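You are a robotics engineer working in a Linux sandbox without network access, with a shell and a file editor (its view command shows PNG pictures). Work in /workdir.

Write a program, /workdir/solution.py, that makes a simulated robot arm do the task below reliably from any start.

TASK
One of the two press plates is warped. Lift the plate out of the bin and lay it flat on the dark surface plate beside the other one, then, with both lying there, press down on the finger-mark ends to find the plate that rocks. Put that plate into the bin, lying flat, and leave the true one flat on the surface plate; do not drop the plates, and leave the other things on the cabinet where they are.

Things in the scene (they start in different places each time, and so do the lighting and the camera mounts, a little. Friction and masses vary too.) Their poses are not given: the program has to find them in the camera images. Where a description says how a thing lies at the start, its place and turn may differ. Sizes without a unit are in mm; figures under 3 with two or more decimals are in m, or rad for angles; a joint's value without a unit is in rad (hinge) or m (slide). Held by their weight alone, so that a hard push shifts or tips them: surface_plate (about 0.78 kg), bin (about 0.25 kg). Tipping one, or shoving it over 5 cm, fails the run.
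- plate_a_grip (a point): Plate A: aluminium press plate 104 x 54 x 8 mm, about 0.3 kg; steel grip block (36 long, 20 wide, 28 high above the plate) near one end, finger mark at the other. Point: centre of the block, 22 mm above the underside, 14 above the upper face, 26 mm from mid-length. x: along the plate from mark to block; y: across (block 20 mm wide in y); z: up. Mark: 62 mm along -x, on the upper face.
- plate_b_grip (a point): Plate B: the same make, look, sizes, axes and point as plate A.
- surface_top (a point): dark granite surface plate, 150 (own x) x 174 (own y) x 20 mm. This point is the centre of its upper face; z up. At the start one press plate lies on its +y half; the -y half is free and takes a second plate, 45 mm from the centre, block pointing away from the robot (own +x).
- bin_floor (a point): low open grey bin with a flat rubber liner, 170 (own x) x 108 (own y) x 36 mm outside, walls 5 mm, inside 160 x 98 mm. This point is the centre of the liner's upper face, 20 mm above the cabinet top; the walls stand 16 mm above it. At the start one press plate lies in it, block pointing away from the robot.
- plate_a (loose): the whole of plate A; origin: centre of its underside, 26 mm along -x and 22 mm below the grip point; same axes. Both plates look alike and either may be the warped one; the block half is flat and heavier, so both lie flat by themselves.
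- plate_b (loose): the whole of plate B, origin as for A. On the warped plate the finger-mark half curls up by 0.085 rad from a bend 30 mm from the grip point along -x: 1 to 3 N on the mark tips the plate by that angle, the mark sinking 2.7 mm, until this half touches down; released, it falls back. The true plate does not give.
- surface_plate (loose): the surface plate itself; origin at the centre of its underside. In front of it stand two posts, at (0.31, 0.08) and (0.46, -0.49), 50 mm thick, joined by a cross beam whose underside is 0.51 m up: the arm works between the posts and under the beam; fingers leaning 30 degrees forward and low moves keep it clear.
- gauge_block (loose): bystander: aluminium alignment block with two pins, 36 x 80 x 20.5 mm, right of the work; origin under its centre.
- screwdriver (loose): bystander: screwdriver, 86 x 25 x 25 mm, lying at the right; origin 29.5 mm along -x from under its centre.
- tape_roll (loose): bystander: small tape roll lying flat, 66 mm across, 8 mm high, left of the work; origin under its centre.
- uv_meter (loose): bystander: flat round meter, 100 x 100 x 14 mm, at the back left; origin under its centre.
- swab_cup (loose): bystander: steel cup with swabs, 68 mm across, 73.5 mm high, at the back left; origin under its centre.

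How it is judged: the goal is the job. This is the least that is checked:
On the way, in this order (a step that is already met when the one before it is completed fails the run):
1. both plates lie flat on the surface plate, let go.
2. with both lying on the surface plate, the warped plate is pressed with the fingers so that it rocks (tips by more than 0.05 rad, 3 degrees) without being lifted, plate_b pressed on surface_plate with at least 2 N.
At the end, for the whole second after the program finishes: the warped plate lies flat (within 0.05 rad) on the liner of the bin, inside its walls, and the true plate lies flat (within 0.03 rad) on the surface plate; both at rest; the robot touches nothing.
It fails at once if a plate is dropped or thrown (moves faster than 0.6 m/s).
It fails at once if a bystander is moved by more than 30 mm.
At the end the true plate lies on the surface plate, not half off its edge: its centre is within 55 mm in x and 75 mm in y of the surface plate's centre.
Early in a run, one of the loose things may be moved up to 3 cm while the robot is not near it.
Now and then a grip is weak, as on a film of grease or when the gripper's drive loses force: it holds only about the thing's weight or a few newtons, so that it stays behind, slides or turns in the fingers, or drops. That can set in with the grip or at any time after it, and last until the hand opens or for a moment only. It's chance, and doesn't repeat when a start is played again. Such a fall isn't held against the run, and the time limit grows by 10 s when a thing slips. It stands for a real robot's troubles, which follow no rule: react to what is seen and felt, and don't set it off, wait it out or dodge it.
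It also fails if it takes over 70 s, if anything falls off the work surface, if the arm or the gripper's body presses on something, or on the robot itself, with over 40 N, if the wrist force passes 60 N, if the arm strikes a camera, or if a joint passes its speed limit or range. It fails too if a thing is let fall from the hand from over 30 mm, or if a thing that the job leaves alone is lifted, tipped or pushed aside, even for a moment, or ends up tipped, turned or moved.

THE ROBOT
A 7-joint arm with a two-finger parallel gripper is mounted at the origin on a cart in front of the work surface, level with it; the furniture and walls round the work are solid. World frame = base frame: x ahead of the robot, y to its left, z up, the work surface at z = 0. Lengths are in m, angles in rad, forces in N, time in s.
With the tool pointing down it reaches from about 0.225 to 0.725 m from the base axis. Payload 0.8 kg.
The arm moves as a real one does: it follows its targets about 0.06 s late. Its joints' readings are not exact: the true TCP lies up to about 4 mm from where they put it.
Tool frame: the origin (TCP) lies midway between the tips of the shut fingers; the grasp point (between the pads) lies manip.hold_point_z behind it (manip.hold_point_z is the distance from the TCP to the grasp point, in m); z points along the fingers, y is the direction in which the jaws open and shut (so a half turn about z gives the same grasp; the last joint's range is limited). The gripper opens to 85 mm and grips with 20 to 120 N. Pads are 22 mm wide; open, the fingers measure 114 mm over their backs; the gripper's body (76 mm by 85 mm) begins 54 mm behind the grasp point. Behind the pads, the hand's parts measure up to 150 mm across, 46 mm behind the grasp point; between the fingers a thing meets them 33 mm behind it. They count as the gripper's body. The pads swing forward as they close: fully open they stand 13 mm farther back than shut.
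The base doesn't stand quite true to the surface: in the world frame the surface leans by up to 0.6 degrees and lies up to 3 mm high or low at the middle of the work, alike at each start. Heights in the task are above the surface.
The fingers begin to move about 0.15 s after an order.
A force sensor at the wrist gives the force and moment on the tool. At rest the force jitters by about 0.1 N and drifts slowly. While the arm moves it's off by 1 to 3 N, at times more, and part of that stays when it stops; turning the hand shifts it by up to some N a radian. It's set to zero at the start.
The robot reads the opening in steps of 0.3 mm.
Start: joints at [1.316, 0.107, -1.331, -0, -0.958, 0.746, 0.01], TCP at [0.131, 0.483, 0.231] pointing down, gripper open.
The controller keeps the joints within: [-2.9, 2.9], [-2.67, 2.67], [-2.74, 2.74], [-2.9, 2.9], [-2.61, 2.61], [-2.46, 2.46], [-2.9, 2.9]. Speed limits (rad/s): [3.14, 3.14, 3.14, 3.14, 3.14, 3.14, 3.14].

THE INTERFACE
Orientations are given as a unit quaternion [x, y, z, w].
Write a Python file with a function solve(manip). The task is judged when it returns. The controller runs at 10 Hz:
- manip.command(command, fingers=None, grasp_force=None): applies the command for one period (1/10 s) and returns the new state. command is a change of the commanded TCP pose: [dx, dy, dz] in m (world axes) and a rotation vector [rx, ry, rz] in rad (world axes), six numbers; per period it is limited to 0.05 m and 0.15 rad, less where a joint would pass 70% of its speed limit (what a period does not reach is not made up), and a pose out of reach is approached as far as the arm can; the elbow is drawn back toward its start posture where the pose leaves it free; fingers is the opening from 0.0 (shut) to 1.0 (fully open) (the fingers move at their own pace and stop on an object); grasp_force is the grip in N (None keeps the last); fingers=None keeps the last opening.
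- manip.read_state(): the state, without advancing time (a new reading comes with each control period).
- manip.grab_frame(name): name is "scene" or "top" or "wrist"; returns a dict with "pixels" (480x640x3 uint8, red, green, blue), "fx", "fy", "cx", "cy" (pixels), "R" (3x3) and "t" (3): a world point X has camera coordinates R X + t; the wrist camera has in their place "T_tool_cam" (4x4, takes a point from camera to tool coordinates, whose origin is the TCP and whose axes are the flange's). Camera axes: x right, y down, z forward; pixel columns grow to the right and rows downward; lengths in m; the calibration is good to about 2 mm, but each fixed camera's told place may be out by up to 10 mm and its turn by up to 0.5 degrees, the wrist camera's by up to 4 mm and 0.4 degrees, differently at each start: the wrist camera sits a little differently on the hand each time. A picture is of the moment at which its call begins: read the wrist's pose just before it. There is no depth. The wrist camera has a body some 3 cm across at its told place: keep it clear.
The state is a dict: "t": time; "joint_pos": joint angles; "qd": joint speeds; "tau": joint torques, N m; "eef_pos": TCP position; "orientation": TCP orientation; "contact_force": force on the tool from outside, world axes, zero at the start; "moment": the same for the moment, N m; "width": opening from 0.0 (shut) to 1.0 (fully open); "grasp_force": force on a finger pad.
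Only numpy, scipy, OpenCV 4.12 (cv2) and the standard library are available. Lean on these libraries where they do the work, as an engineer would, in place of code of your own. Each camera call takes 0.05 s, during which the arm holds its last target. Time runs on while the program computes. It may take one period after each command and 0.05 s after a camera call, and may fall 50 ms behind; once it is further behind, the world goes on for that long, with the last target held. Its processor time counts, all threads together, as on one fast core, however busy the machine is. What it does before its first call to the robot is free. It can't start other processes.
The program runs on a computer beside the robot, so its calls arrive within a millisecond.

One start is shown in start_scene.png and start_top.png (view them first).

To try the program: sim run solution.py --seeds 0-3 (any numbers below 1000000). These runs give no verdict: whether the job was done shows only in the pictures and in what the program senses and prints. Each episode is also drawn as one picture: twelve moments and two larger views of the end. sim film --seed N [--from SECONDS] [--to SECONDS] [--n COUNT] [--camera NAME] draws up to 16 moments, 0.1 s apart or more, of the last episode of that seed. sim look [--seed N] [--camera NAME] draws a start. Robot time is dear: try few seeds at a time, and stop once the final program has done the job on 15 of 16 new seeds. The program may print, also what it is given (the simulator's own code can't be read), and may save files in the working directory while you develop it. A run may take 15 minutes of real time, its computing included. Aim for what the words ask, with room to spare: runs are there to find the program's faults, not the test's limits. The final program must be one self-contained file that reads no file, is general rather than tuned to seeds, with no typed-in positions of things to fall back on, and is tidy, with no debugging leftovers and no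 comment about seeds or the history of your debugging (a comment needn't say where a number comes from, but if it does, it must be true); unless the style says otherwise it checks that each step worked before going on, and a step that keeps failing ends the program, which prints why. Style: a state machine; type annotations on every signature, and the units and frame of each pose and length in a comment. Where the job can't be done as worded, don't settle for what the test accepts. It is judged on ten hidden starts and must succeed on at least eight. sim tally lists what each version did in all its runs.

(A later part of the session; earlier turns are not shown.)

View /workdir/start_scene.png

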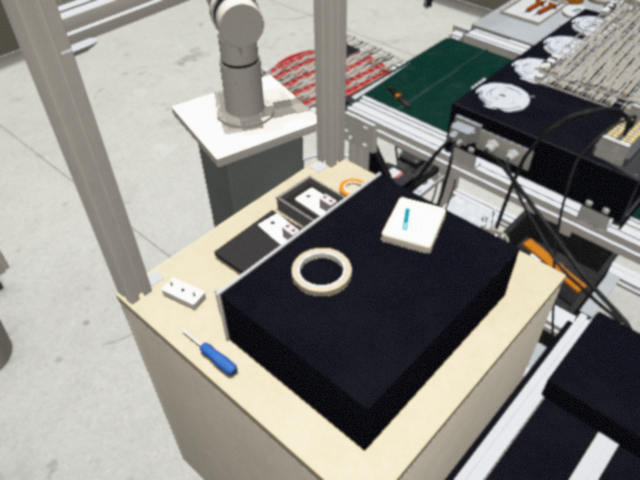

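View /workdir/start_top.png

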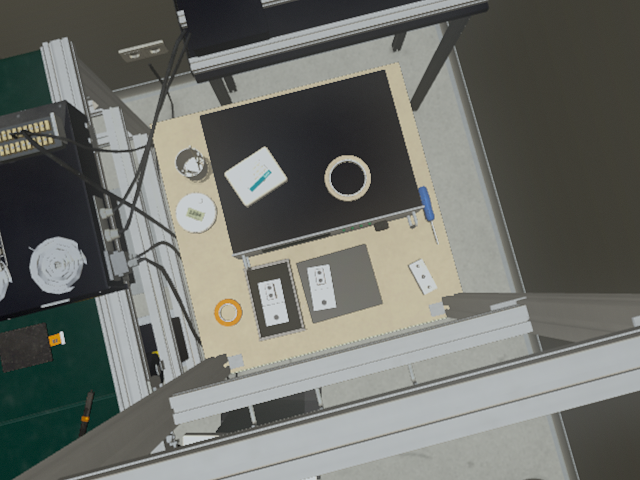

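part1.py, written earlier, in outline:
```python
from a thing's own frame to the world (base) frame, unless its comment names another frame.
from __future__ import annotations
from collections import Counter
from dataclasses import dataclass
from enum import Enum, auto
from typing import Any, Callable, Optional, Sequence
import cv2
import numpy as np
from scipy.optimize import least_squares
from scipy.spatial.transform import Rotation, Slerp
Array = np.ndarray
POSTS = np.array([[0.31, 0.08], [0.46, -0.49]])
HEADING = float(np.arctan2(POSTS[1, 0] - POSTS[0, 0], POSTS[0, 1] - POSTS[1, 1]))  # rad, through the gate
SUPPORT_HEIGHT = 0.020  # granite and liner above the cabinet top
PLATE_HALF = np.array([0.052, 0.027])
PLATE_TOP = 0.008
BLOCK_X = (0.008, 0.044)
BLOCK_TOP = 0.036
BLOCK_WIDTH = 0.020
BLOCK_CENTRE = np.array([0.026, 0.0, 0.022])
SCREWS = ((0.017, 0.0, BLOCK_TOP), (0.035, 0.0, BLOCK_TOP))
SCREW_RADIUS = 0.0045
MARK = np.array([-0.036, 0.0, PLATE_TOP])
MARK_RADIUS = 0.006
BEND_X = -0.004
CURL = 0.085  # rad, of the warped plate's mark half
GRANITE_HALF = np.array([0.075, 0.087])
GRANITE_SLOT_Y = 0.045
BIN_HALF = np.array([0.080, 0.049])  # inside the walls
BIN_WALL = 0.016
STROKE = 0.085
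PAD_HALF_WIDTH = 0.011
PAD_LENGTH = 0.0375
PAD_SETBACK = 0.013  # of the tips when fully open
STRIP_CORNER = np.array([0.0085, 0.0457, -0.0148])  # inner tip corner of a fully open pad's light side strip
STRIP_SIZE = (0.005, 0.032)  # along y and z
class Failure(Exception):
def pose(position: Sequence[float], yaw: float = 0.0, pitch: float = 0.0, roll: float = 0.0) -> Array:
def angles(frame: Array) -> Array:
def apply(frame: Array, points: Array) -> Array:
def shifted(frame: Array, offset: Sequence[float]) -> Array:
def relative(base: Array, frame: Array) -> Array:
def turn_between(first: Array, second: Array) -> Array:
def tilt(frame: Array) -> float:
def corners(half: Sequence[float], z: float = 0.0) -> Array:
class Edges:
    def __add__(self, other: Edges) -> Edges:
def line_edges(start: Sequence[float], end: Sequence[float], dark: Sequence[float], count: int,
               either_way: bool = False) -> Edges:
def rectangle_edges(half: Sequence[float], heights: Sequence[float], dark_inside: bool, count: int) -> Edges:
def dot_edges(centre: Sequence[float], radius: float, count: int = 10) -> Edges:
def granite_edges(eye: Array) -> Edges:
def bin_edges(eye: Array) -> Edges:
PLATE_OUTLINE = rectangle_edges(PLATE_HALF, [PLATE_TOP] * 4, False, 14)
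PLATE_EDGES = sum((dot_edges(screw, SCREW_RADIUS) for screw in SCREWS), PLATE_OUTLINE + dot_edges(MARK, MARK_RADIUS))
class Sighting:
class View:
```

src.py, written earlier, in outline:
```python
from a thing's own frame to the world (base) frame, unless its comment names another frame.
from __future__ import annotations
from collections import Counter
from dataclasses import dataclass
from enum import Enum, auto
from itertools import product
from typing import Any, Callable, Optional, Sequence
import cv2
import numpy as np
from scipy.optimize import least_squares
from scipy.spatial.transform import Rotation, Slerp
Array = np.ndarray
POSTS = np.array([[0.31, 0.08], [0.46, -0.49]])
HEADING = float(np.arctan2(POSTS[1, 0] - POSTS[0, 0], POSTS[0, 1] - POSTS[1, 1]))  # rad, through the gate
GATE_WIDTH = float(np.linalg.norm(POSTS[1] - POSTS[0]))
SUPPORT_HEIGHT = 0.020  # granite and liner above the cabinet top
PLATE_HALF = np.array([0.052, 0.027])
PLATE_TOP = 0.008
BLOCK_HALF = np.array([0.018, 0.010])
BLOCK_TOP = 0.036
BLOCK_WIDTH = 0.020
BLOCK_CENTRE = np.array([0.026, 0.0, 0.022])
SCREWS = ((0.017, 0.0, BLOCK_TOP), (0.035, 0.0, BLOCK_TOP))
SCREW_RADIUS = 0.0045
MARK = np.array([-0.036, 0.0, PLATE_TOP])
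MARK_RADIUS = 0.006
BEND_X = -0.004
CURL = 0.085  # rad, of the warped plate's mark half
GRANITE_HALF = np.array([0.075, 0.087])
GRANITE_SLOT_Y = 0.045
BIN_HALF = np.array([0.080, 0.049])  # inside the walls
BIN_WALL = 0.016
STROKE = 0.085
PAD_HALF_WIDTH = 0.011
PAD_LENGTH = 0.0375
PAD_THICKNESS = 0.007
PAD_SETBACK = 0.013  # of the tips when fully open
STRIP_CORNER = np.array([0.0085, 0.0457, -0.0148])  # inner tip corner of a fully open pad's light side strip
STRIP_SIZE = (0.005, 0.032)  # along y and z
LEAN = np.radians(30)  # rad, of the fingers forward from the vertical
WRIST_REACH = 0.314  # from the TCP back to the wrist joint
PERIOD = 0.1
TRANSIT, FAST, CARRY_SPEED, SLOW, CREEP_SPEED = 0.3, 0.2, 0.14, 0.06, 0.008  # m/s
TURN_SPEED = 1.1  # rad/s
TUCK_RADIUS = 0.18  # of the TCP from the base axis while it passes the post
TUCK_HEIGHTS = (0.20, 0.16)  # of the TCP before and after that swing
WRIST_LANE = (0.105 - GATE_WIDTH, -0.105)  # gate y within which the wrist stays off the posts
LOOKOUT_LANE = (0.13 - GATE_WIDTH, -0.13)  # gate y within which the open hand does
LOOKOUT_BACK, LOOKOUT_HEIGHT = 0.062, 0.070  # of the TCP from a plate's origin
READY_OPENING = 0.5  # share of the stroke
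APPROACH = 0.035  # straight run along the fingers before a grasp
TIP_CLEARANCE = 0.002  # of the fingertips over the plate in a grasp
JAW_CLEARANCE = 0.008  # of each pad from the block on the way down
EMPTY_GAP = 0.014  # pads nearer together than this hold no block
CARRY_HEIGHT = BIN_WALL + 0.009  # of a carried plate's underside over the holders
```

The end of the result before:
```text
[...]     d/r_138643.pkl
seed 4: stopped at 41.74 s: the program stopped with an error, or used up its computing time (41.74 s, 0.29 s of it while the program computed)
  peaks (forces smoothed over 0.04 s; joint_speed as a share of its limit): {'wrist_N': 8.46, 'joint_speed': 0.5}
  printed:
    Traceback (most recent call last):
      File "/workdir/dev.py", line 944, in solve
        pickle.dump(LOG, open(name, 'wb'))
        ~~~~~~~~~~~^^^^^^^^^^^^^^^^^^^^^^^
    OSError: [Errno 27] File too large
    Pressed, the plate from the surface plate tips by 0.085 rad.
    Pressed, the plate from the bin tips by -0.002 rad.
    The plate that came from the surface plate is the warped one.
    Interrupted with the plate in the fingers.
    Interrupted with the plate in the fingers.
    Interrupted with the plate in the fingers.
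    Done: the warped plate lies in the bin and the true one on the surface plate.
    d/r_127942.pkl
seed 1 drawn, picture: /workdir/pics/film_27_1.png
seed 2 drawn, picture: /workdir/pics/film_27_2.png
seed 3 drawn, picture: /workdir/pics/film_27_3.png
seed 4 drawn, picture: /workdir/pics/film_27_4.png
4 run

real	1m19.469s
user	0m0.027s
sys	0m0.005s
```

```bash
cd /workdir; ls -la d/r_*; cat > salv.py <<'E'
import pickle,sys,numpy as np
from part1 import angles
np.set_printoptions(precision=1,suppress=True,linewidth=220)
def load(p):
    u=pickle._Unpickler(open(p,'rb'))
    try: return u.load()
    except Exception as e:
        L={}
        for st in u.metastack+[u.stack]:
            ev=[x for x in st if isinstance(x,tuple) and len(x)==3 and isinstance(x[1],str)]
            if len(ev)>10: L['ev']=ev
            for x in st:
                if isinstance(x,list) and x and isinstance(x[0],dict) and 'phase' in x[0]: L['states']=x
        return L
if __name__=='__main__':
  for p in sys.argv[1:]:
    L=load(p);pickle.dump(L,open(p+'2','wb'));ev=L['ev'];print(p)
    for k,(t,tag,d) in enumerate(ev):
        if tag=='RECOVER':
            for t,tag,d in ev[k-5:k+3]:
                if isinstance(d,dict):
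                    s=f"   {t:.2f} {tag:8.8} p={d['pose'][:3,3]*1000} ypr={angles(d['pose'])*1000} sup={d['support']:.2f} view={d['in_view']:.2f}"
                    if d['rel'] is not None: s+=f" rel={d['rel'][:3,3]*1000} {angles(d['rel'])*1000} grip={d['grip'][:3,3]*1000} {angles(d['grip'])*1000}"
                    print(s)
                else: print(t,tag)
            print()
E
python3 salv.py d/r_130914.pkl d/r_138643.pkl d/r_127942.pkl
```

```text
-rw-r--r-- 1 agent agent 65277967 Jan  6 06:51 d/r_122428.pkl
-rw-r--r-- 1 agent agent 67108864 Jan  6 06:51 d/r_127942.pkl
-rw-r--r-- 1 agent agent 25394599 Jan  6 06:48 d/r_129614.pkl
-rw-r--r-- 1 agent agent 67108864 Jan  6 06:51 d/r_130914.pkl
-rw-r--r-- 1 agent agent 67108864 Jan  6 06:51 d/r_138643.pkl
d/r_130914.pkl
   12.53 grip     p=[ 412.1 -148.8   40.4] ypr=[264.5  -5.2   9.9] sup=0.78 view=0.47 rel=[-23.5   0.3 -15.4] [ 3.9 -4.9  1.3] grip=[-23.6   0.2 -15.3] [ 2.7 -3.1 -1.9]
   12.53 other    p=[ 484.1 -185.5   13.8] ypr=[184.1   0.    0. ] sup=0.87 view=0.73
   12.68 grip     p=[ 413.8 -162.8   39.1] ypr=[261.2 -10.    6.6] sup=0.72 view=0.47 rel=[-23.2   0.2 -16.3] [  2.4 -10.4  -1. ] grip=[-23.6   0.2 -15.3] [ 2.7 -3.1 -1.9]
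   12.68 other    p=[ 484.1 -185.3   13.8] ypr=[183.3   0.    0. ] sup=0.78 view=0.76
   12.88 grip     p=[ 414.7 -177.6   43.3] ypr=[258.7  78.4   1.5] sup=0.69 view=0.45 rel=[-26.4   0.2 -12.4] [-0.4 78.2 -5. ] grip=[-23.6   0.2 -15.3] [ 2.7 -3.1 -1.9]
12.8833 RECOVER
   13.08 grip     p=[ 417.  -186.4   43.5] ypr=[253.5  78.   -1.7] sup=0.72 view=0.45 rel=[-26.6   0.2 -12. ] [-1.6 78.6 -6.7] grip=[-23.6   0.2 -15.3] [ 2.7 -3.1 -1.9]
13.0833 CARRY

   13.74 grip     p=[ 425.6 -206.8   41. ] ypr=[260.5   2.    1.9] sup=0.77 view=0.45 rel=[-26.6   0.3 -11.8] [-2.2 81.3 -6.8] grip=[-26.6   0.2 -12. ] [-1.6 78.6 -6.7]
   13.74 other    p=[ 483.5 -184.7   13.8] ypr=[181.4   0.    0. ] sup=0.76 view=0.69
   13.89 grip     p=[ 428.5 -219.2   40.3] ypr=[260.5   3.5   4.3] sup=0.74 view=0.45 rel=[-26.7   0.3 -11.8] [-2.3 82.  -6.8] grip=[-26.6   0.2 -12. ] [-1.6 78.6 -6.7]
   13.89 other    p=[ 483.6 -184.6   13.8] ypr=[181.6   0.    0. ] sup=0.80 view=0.70
   14.04 grip     p=[ 435.3 -231.8   36.9] ypr=[262.1 -84.3   6.2] sup=0.85 view=0.47 rel=[-23.5   0.2 -15.5] [ 1.1 -5.6 -4. ] grip=[-26.6   0.2 -12. ] [-1.6 78.6 -6.7]
14.0417 RECOVER
   14.19 grip     p=[ 437.5 -243.1   36.9] ypr=[255.9 -84.6  -0.2] sup=0.90 view=0.47 rel=[-23.5   0.2 -15.6] [ 1.2 -5.7 -4.2] grip=[-26.6   0.2 -12. ] [-1.6 78.6 -6.7]
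14.1917 CARRY

   32.99 grip     p=[ 483.6 -185.3   14.8] ypr=[159.8  -1.9   0.5] sup=1.00 view=0.47 rel=[-24.    0.4 -13.7] [ 0.4 -2.1  0. ] grip=[-24.2   0.  -15. ] [ 0.  -0.2  0. ]
32.9917 LIFT
   33.14 grip     p=[ 483.1 -184.9   15.2] ypr=[160.5  -2.3   2.5] sup=1.00 view=0.47 rel=[-24.    0.4 -13.6] [ 1.6 -3.3  0.4] grip=[-24.    0.4 -13.7] [ 0.4 -2.1  0. ]
   33.29 grip     p=[ 482.5 -184.6   15.2] ypr=[161.6 -10.    4.4] sup=1.00 view=0.47 rel=[-24.    0.4 -15.3] [  3.4 -11.8   1.5] grip=[-24.    0.4 -13.7] [ 0.4 -2.1  0. ]
   33.44 grip     p=[ 481.4 -184.    15.4] ypr=[159.8 -22.1   4.9] sup=1.00 view=0.45 rel=[-24.4   0.4 -18.8] [  1.1 -25.2   1. ] grip=[-24.    0.4 -13.7] [ 0.4 -2.1  0. ]
33.4417 RECOVER
   33.59 grip     p=[ 483.3 -185.5   19.7] ypr=[162.2 -30.2   1.1] sup=0.97 view=0.44 rel=[-24.4   0.3 -19.7] [  3.3 -29.5   1.1] grip=[-24.    0.4 -13.7] [ 0.4 -2.1  0. ]
33.5917 SET_DOWN

d/r_138643.pkl
   12.79 grip     p=[ 424.4 -170.6   42.1] ypr=[267.8  11.7   7.6] sup=0.68 view=0.47 rel=[-25.    0.5 -12.3] [ 6.2 11.6  2.5] grip=[-24.5   0.4 -14.3] [ 1.8 -1.9  0.9]
   12.79 other    p=[ 495.7 -198.1   14.8] ypr=[252.3   0.    0. ] sup=0.84 view=0.71
   12.99 grip     p=[ 427.9 -182.    40.5] ypr=[266.3   3.8   3.1] sup=0.67 view=0.45 rel=[-24.8   0.3 -13.5] [ 2.3  3.1 -6.2] grip=[-24.5   0.4 -14.3] [ 1.8 -1.9  0.9]
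   12.99 other    p=[ 495.7 -198.1   14.8] ypr=[251.9   0.    0. ] sup=0.74 view=0.71
   13.14 grip     p=[ 428.9 -196.4   44.1] ypr=[262.3  84.2  -6.7] sup=0.67 view=0.45 rel=[-27.6   0.2 -10. ] [ -1.7  83.9 -15.3] grip=[-24.5   0.4 -14.3] [ 1.8 -1.9  0.9]
13.1417 RECOVER
   13.29 grip     p=[ 432.5 -209.5   43.7] ypr=[252.9  76.3  -2.7] sup=0.71 view=0.44 rel=[-27.3   0.6 -11.1] [-0.8 78.   0.2] grip=[-24.5   0.4 -14.3] [ 1.8 -1.9  0.9]
13.2917 CARRY

   13.85 grip     p=[ 435.4 -210.8   40.1] ypr=[260.9   2.7   7.3] sup=0.67 view=0.45 rel=[-27.5   0.8 -10.4] [-5.7 80.5 -1.8] grip=[-27.3   0.6 -11.1] [-0.8 78.   0.2]
   13.91 other    p=[ 495.3 -197.9   14.8] ypr=[255.5   0.    0. ] sup=0.64 view=0.74
   14.06 grip     p=[ 439.1 -223.5   39.9] ypr=[264.2   4.1   9.3] sup=0.67 view=0.45 rel=[-27.5   0.6 -10.6] [-2.8 82.1 -0.7] grip=[-27.3   0.6 -11.1] [-0.8 78.   0.2]
   14.11 other    p=[ 495.4 -197.8   14.8] ypr=[251.8   0.    0. ] sup=0.79 view=0.67
   14.26 grip     p=[ 446.5 -236.2   36.1] ypr=[267.5 -84.2   7.3] sup=0.77 view=0.45 rel=[-24.3   0.3 -15.2] [ 1.9 -5.3 -1.4] grip=[-27.3   0.6 -11.1] [-0.8 78.   0.2]
14.2583 RECOVER
   14.41 grip     p=[ 449.7 -250.5   35. ] ypr=[255.1 -97.7  -4.8] sup=0.69 view=0.45 rel=[-23.9   0.1 -16.7] [ -0.2 -18.3  -2. ] grip=[-27.3   0.6 -11.1] [-0.8 78.   0.2]
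14.4083 CARRY

   35.91 grip     p=[ 439.9 -231.4   40.5] ypr=[244.9  -5.3   5.9] sup=0.70 view=0.47 rel=[-24.3   1.1 -12.3] [-8.4 -4.  10. ] grip=[-24.3   0.5 -13.5] [0.2 0.7 1.8]
   35.97 other    p=[ 497.3 -198.2   14.7] ypr=[267.5   0.    0. ] sup=0.75 view=0.71
   36.12 grip     p=[ 438.3 -222.6   38.4] ypr=[255.4 -36.7  -9.6] sup=0.70 view=0.47 rel=[-23.    0.3 -14.5] [  5.9 -35.7   1.2] grip=[-24.3   0.5 -13.5] [0.2 0.7 1.8]
   36.12 other    p=[ 497.2 -198.2   14.7] ypr=[266.   0.   0.] sup=0.69 view=0.76
   36.32 grip     p=[ 434.  -205.9   37.5] ypr=[259.3 -48.1  -9.7] sup=0.72 view=0.47 rel=[-22.6   0.1 -14.4] [  5.8 -49.1  -6.6] grip=[-24.3   0.5 -13.5] [0.2 0.7 1.8]
36.3167 RECOVER
   36.47 grip     p=[ 431.3 -198.8   39.9] ypr=[273.4  -9.7 -20.1] sup=0.70 view=0.47 rel=[-23.9  -0.6 -12.9] [ 16.4 -10.1 -16.9] grip=[-24.3   0.5 -13.5] [0.2 0.7 1.8]
36.4667 CARRY

d/r_127942.pkl
   32.93 grip     p=[ 431.  -158.1   40.6] ypr=[261.8   1.3   2.7] sup=0.75 view=0.47 rel=[-24.6   0.4 -13. ] [ 1.2  1.5 -3.4] grip=[-24.4   0.4 -13.7] [ 0.9 -1.1 -1.7]
   32.93 other    p=[ 499.2 -172.8   14.6] ypr=[204.1   0.    0. ] sup=0.75 view=0.70
   33.08 grip     p=[ 434.4 -171.2   39.7] ypr=[261.6   1.6   5.3] sup=0.72 view=0.45 rel=[-24.4   0.5 -13.7] [ 0.4  1.1 -1.7] grip=[-24.4   0.4 -13.7] [ 0.9 -1.1 -1.7]
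   33.08 other    p=[ 499.2 -172.8   14.6] ypr=[206.   0.   0.] sup=0.75 view=0.69
   33.23 grip     p=[ 435.9 -185.5   42.5] ypr=[260.7  64.2   2.4] sup=0.72 view=0.45 rel=[-26.7   0.5 -10.9] [-0.5 63.9 -3.9] grip=[-24.4   0.4 -13.7] [ 0.9 -1.1 -1.7]
33.2333 RECOVER
   33.38 grip     p=[ 438.9 -196.6   42.9] ypr=[257.2  61.9   0.2] sup=0.59 view=0.45 rel=[-26.8   0.6 -10.9] [ 3.1 63.5  0.1] grip=[-24.4   0.4 -13.7] [ 0.9 -1.1 -1.7]
33.3833 CARRY

   33.23 grip     p=[ 435.9 -185.5   42.5] ypr=[260.7  64.2   2.4] sup=0.72 view=0.45 rel=[-26.7   0.5 -10.9] [-0.5 63.9 -3.9] grip=[-24.4   0.4 -13.7] [ 0.9 -1.1 -1.7]
33.2333 RECOVER
   33.38 grip     p=[ 438.9 -196.6   42.9] ypr=[257.2  61.9   0.2] sup=0.59 view=0.45 rel=[-26.8   0.6 -10.9] [ 3.1 63.5  0.1] grip=[-24.4   0.4 -13.7] [ 0.9 -1.1 -1.7]
33.3833 CARRY
   33.53 grip     p=[ 439.9 -194.3   39.1] ypr=[262.2   4.6   9.3] sup=0.65 view=0.47 rel=[-24.6   0.6 -13. ] [3.9 3.1 3.6] grip=[-26.8   0.6 -10.9] [ 3.1 63.5  0.1]
33.5333 RECOVER
   33.68 grip     p=[ 440.9 -198.9   43.1] ypr=[258.9  66.4  -0.7] sup=0.59 view=0.45 rel=[-26.9   0.5 -10.5] [ 3.6 68.7 -1.4] grip=[-26.8   0.6 -10.9] [ 3.1 63.5  0.1]
33.6833 CARRY

   33.68 grip     p=[ 440.9 -198.9   43.1] ypr=[258.9  66.4  -0.7] sup=0.59 view=0.45 rel=[-26.9   0.5 -10.5] [ 3.6 68.7 -1.4] grip=[-26.8   0.6 -10.9] [ 3.1 63.5  0.1]
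33.6833 CARRY
   33.83 grip     p=[ 441.3 -199.    42.2] ypr=[258.5  64.6   1.7] sup=0.62 view=0.45 rel=[-26.9   0.5 -10.7] [ 1.9 66.5 -1.6] grip=[-26.9   0.5 -10.5] [ 3.6 68.7 -1.4]
   33.89 other    p=[ 499.2 -172.7   14.6] ypr=[205.7   0.    0. ] sup=0.78 view=0.67
   34.04 grip     p=[ 447.6 -201.5   38.6] ypr=[258.9  -5.7   8.7] sup=0.67 view=0.45 rel=[-24.4   0.5 -14.2] [ 3.  -0.6  2.2] grip=[-26.9   0.5 -10.5] [ 3.6 68.7 -1.4]
34.0417 RECOVER
   34.24 grip     p=[ 452.1 -207.6   38.5] ypr=[247.5 -12.    6.3] sup=0.70 view=0.47 rel=[-24.2   0.7 -14.3] [-2.1 -2.6  4.5] grip=[-26.9   0.5 -10.5] [ 3.6 68.7 -1.4]
34.2417 CARRY
```

```bash
cd /workdir; cat > t4.py <<'E'
import pickle,numpy as np,cv2
import src
from src import *
src.dev=lambda *a:None
np.set_printoptions(precision=1,suppress=True,linewidth=220)
SE=dot_edges(SCREWS[0],SCREW_RADIUS)+dot_edges(SCREWS[1],SCREW_RADIUS)
def mk(d):
    return View(d['frame'],np.linalg.inv(d['to_camera']),1-np.unpackbits(d['free']).reshape(480,640))
ims=[]
for p in ('d/r_130914.pkl2','d/r_138643.pkl2','d/r_127942.pkl2','d/r_122428.pkl'):
    ev=pickle.load(open(p,'rb'))['ev'];rows=[];ph=None;O=[]
    for t,tag,d in ev:
        if not isinstance(d,dict): ph=tag
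        if tag=='grip':
            if ph=='GRASP': ref=d['rel'];
            s=mk(d).fit(SE,d['hand']@ref,(.004,.002,.004,0,0,0),(5,3));rows.append([t,*(relative(d['hand']@ref,s.pose)[:3,3]*1000),s.support*10])
            if d['support']<.7 and len(ims)<6 and int(t*10)%3==0: ims.append(d['frame']['pixels'])
        if tag=='other': O.append([*d['pose'][:2,3]*1000,d['support']*10,d['in_view']*10])
    print(p);print(np.array(rows).T[:,::2]);print(np.array(O).T[:,::2])
while len(ims)<6: ims.append(ims[0]*0)
cv2.imwrite('d/a.png',np.vstack([np.hstack(ims[:3]),np.hstack(ims[3:])])[...,::-1])
E
python3 t4.py; python3 show.py d/r_122428.pkl | grep -v grip; python3 t4.py >/dev/null
```

View /workdir/d/a.png

```text
d/r_130914.pkl2
[[10.  10.3 10.6 10.9 11.2 11.5 11.8 12.1 12.4 12.7 13.1 13.4 13.7 14.  14.3 14.6 14.9 15.2 15.5 33.1 33.4 39.1 39.4 39.7 40.  40.3 40.6 40.9]
 [-0.  -0.1 -0.1 -0.1 -0.1 -0.  -0.1 -0.  -0.   0.  -0.1 -0.  -0.  -0.  -0.1 -0.1 -0.1 -0.  -0.1 -0.1 -1.3 -0.  -0.  -0.1 -0.1 -0.  -0.1 -0.1]
 [ 0.   0.   0.  -0.   0.   0.   0.   0.   0.   0.   0.   0.   0.   0.   0.   0.   0.  -0.   0.1  0.   0.1  0.   0.   0.   0.   0.   0.   0. ]
 [ 0.4  0.3  0.3  0.4  0.6  0.4  0.5  0.3  0.3  0.1  0.6  0.2  0.3  0.4  0.4  0.6  0.4  0.3  0.6  0.4 -3.8  0.5  0.4  0.3  0.4  0.3  0.4  0.5]
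 [10.  10.  10.  10.  10.  10.  10.  10.  10.  10.  10.  10.  10.  10.  10.  10.  10.   9.5  9.5 10.  10.  10.  10.  10.  10.  10.  10.  10. ]]
[[ 484.1  480.1  484.2  484.1  484.1  484.1  483.7  483.5  483.7  483.8  483.9  483.9  483.9  518.   518.   518. ]
 [-186.  -164.4 -186.3 -185.8 -185.6 -185.3 -185.1 -184.7 -184.5 -184.3 -184.2 -184.  -183.8 -273.1 -273.1 -273.4]
 [  10.     3.7    7.7    8.7    8.9    7.8    7.8    7.6    8.4    8.4    8.8   10.    10.     8.8   10.    10. ]
 [   1.     4.4    5.5    6.2    7.1    7.6    6.9    6.9    7.4    6.6    5.9    5.5    5.1    5.7    2.2    1.4]]
d/r_138643.pkl2
[[10.2 10.5 10.8 11.1 11.4 11.7 12.  12.3 12.6 13.  13.3 13.7 14.1 14.4 14.8 15.1 15.4 15.7 33.4 33.7 34.  34.3 34.6 34.9 35.2 35.5 35.8 36.1 36.5]
 [-0.  -0.1 -0.2 -0.1 -0.1 -0.1 -0.1 -0.1 -0.1 -0.2 -0.  -0.  -0.1 -0.6 -0.1 -0.  -0.2 -0.1 -0.1 -0.1 -0.2 -0.4 -0.2 -0.1 -0.4 -0.3 -0.1 -0.1 -0. ]
 [ 0.  -0.1  0.1  0.1 -0.  -0.1 -0.1  0.   0.1  0.2  0.   0.   0.1  0.5  0.   0.   0.1  0.   0.1  0.1  0.2  0.4  0.2  0.   0.4  0.3  0.   0.1  0. ]
 [ 0.5  0.6  1.   0.6  1.1  1.1  1.1 -0.2  0.5  1.1  0.2  1.3  0.6  3.   0.6  0.3  1.6  1.1  0.6  0.8  1.2  3.6  1.2  0.8  3.9  2.   0.7  0.8  0.9]
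 [ 7.   8.   7.5  8.5  6.5  8.   7.5  8.5  7.5  8.   8.5  7.   9.5  8.   8.5  9.   6.   7.5  9.   9.   8.5  7.   8.5  6.5  6.   8.5  8.5  7.5  7.5]]
[[ 490.9  496.1  496.1  495.8  495.7  495.7  495.4  495.4  495.6  495.8  496.1  496.2  497.7  497.6  497.6  497.4  497.3  497.2]
 [-178.1 -198.1 -198.2 -198.1 -198.1 -198.1 -197.8 -197.8 -197.8 -197.6 -197.4 -197.1 -197.2 -197.4 -197.7 -197.9 -198.1 -198.2]
 [   4.2    9.5    7.5    8.     7.9    7.4    7.3    7.9    8.6    8.1    8.5    9.6    9.2    9.1    8.3    8.2    7.7    6.9]
 [   3.8    2.4    5.9    6.3    7.2    7.1    7.3    6.7    6.6    6.     5.6    5.3    4.3    5.5    6.2    7.8    7.6    7.6]]
d/r_127942.pkl2
[[10.3 10.6 10.9 11.2 11.5 11.8 12.1 12.4 12.7 13.  30.7 31.  31.3 31.6 31.9 32.2 32.5 32.8 33.1 33.4 33.7 34.  34.4 34.8 35.1 35.4 35.7 36. ]
 [-0.1 -0.  -0.4 -0.1 -0.1 -0.3 -0.  -0.  -0.1 -0.1 -0.1 -0.2 -0.1 -0.2 -0.1 -0.1 -0.  -0.   0.  -0.1  0.  -0.  -0.  -0.  -0.2 -0.  -0.   0. ]
 [ 0.   0.1  0.3  0.1  0.1  0.3  0.   0.   0.1  0.1  0.   0.1  0.   0.1  0.1  0.2  0.   0.   0.   0.2 -0.   0.   0.1  0.   0.3  0.   0.   0. ]
 [ 0.3  0.1  2.2  0.6  0.7  1.9 -0.   0.1  1.2  0.5  0.4  1.1  1.1  1.3  0.6  1.1  0.5  0.4 -0.   1.8  0.5  0.4  0.5  0.3  1.9  0.5  0.3  0.2]
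 [ 8.5  9.   8.   9.5  9.   8.   9.5  9.   8.   9.5  9.   7.5  6.5  7.9  7.9  7.4  9.   8.5  9.5  7.   8.5  9.   9.   9.   6.8  9.5  9.   9.5]]
[[ 510.9  523.1  480.3  486.5  480.   480.   499.7  499.6  499.4  499.3  499.2  499.2  499.2  499.3  499.5  499.5  499.6]
 [-102.1  -84.9  -78.1  -99.6  -78.1  -78.2 -173.3 -173.  -172.9 -172.9 -172.8 -172.6 -172.5 -172.4 -172.3 -172.2 -172. ]
 [   3.3    1.2   10.     3.     7.4    8.9    7.9    7.8    8.1    8.1    7.5    7.4    7.6    8.5    8.4    9.6    8.4]
 [   0.3    0.9    1.2    5.     5.5    5.2    5.     5.7    6.3    7.2    6.9    6.7    6.4    6.     5.9    5.8    5.1]]
d/r_122428.pkl
[[10.4 10.7 11.  11.3 11.6 11.9 12.2 12.5 12.8 13.1 30.9 31.2 31.5 31.8 32.1 32.4 32.7 33.  33.3 33.6 33.9 34.2 34.5 34.8 35.1]
 [ 0.  -0.   0.1  0.  -0.   0.   0.   0.   0.  -0.  -0.1 -0.1 -0.1 -0.1 -0.1 -0.  -0.1 -0.  -0.1 -0.  -0.  -0.1 -0.1 -0.  -0.1]
 [-0.   0.  -0.1 -0.   0.  -0.  -0.1 -0.  -0.   0.   0.   0.   0.1  0.   0.1  0.1  0.1  0.1  0.1  0.   0.   0.1  0.   0.   0.1]
 [ 0.1  0.3 -0.4 -0.2  0.2 -0.1 -0.3 -0.2 -0.1  0.4  0.3  0.5  0.7  0.4  0.5  0.4  0.5  0.3  0.4  0.2  0.1  0.5  0.4  0.2  0.6]
 [ 9.5 10.  10.  10.  10.  10.  10.  10.  10.  10.  10.  10.   9.5 10.  10.  10.  10.  10.  10.  10.  10.  10.  10.  10.  10. ]]
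[[ 510.2  505.7  465.3  470.9  464.7  464.7  480.5  480.5  480.5  480.7  481.   481.3  481.5  482.2  482.3  482.6  482.5]
 [ -86.6 -102.7  -69.8  -91.2  -70.1  -70.4 -163.8 -163.7 -163.8 -163.7 -163.5 -163.4 -163.3 -163.  -162.9 -162.5 -161.9]
 [   1.7    0.6   10.     3.     8.8   10.    10.     8.8    8.7    8.6    8.3    7.8    8.6    9.1    8.9    9.6    9.8]
 [   0.7    2.1    1.2    5.3    5.6    5.3    5.1    5.7    6.2    7.3    6.7    7.     7.7    8.     6.4    5.7    4.8]]
0.00 SURVEY 1
0.13 ENTER 1
4.83 mount [[-2.2  0.4  1.5] [-2.2  0.4  2. ] [-2.2  0.4  1.3] [-2.2  0.4  1.3]]
4.83 INSPECT 1
   6.08 find     p=[464.7 -72.5  14. ] ypr=[266.9  -0.8  -0.9] sup=0.94 view=0.99 curl=0.127
   6.08 surface  p=[ 471.  -117.4   14.4] ypr=[197.9   0.    0. ] sup=1.00 view=0.64 curl=0.000
   7.93 find     p=[ 524.2 -272.4   15.2] ypr=[187.4   1.4   1.6] sup=0.94 view=0.97 curl=-0.014
   7.93 bin      p=[ 521.  -272.2   15.8] ypr=[192.5   0.    0. ] sup=0.81 view=0.60 curl=0.000
7.93 GRASP 1
10.38 LIFT 1
11.43 CARRY 1
   13.23 surface  p=[ 471.8 -115.8   13.9] ypr=[198.8   0.    0. ] sup=1.00 view=0.45 curl=0.000
13.23 SET_DOWN 1
14.83 RELEASE 1
15.83 LOOK 1
   16.78 find     p=[ 481.6 -163.8   15. ] ypr=[194.2   1.5   0.7] sup=0.93 view=0.99 curl=-0.017
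   16.78 surface  p=[ 471.6 -117.2   13.5] ypr=[198.8   0.    0. ] sup=0.98 view=0.86 curl=0.000
16.78 LOOK 0
   17.83 find     p=[464.7 -72.6  13.9] ypr=[267.   -1.5   0. ] sup=0.94 view=0.99 curl=0.106
   17.83 surface  p=[ 471.  -117.5   14.2] ypr=[197.   0.   0.] sup=1.00 view=0.70 curl=0.000
17.83 PRESS 0
   19.28 press    p=[464. -72.  15.] ypr=[268.9   2.2  -0.5] sup=0.91 view=0.64 curl=0.025
   20.93 press    p=[466.7 -71.8  15.2] ypr=[283.4 -84.2  -1.2] sup=0.89 view=0.65 curl=0.053
22.23 PRESS 1
   23.98 press    p=[ 481.9 -163.    14.9] ypr=[194.1  -0.3   0. ] sup=0.91 view=0.64 curl=-0.009
   25.83 press    p=[ 483.7 -163.3   15. ] ypr=[215.4   1.4  -0.2] sup=0.89 view=0.65 curl=-0.015
27.23 LOOK 0
   28.18 find     p=[464.2 -73.3  13.9] ypr=[239.4  -0.4  -0.2] sup=0.94 view=0.98 curl=0.114
   28.18 surface  p=[ 471.  -117.5   14.2] ypr=[197.2   0.    0. ] sup=1.00 view=0.68 curl=0.000
28.18 GRASP 0
30.73 LIFT 0
31.78 CARRY 0
   32.83 other    p=[ 480.5 -163.8   15. ] ypr=[182.4   0.    0. ] sup=0.85 view=0.69 curl=-0.010
   33.13 other    p=[ 481.1 -163.7   15. ] ypr=[183.2   0.    0. ] sup=0.80 view=0.70 curl=-0.008
   33.28 other    p=[ 481.  -163.5   15. ] ypr=[180.3   0.    0. ] sup=0.83 view=0.67 curl=0.011
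   33.58 other    p=[ 481.3 -163.4   15. ] ypr=[182.9   0.    0. ] sup=0.78 view=0.70 curl=-0.013
   33.73 other    p=[ 481.4 -163.3   15. ] ypr=[184.3   0.    0. ] sup=0.81 view=0.72 curl=-0.001
   35.38 bin      p=[ 528.1 -269.9   16.2] ypr=[192.3   0.    0. ] sup=0.82 view=0.47 curl=0.000
35.38 SET_DOWN 0
36.98 RELEASE 0
37.98 LOOK 0
   38.93 find     p=[ 522.4 -273.8   13.8] ypr=[188.    1.1   0.5] sup=0.94 view=1.00 curl=0.119
   38.93 bin      p=[ 522.1 -272.8   15.4] ypr=[192.   0.   0.] sup=0.85 view=0.76 curl=0.000
38.93 LOOK 1
   40.18 find     p=[ 481.  -163.9   15. ] ypr=[182.5   2.   -0.8] sup=0.93 view=0.97 curl=-0.020
   40.18 surface  p=[ 471.6 -117.2   13.5] ypr=[198.   0.   0.] sup=1.00 view=0.86 curl=0.000
clear [113.3 104.9  48.2] [2.6333, 31.8833, 2.7333]
```

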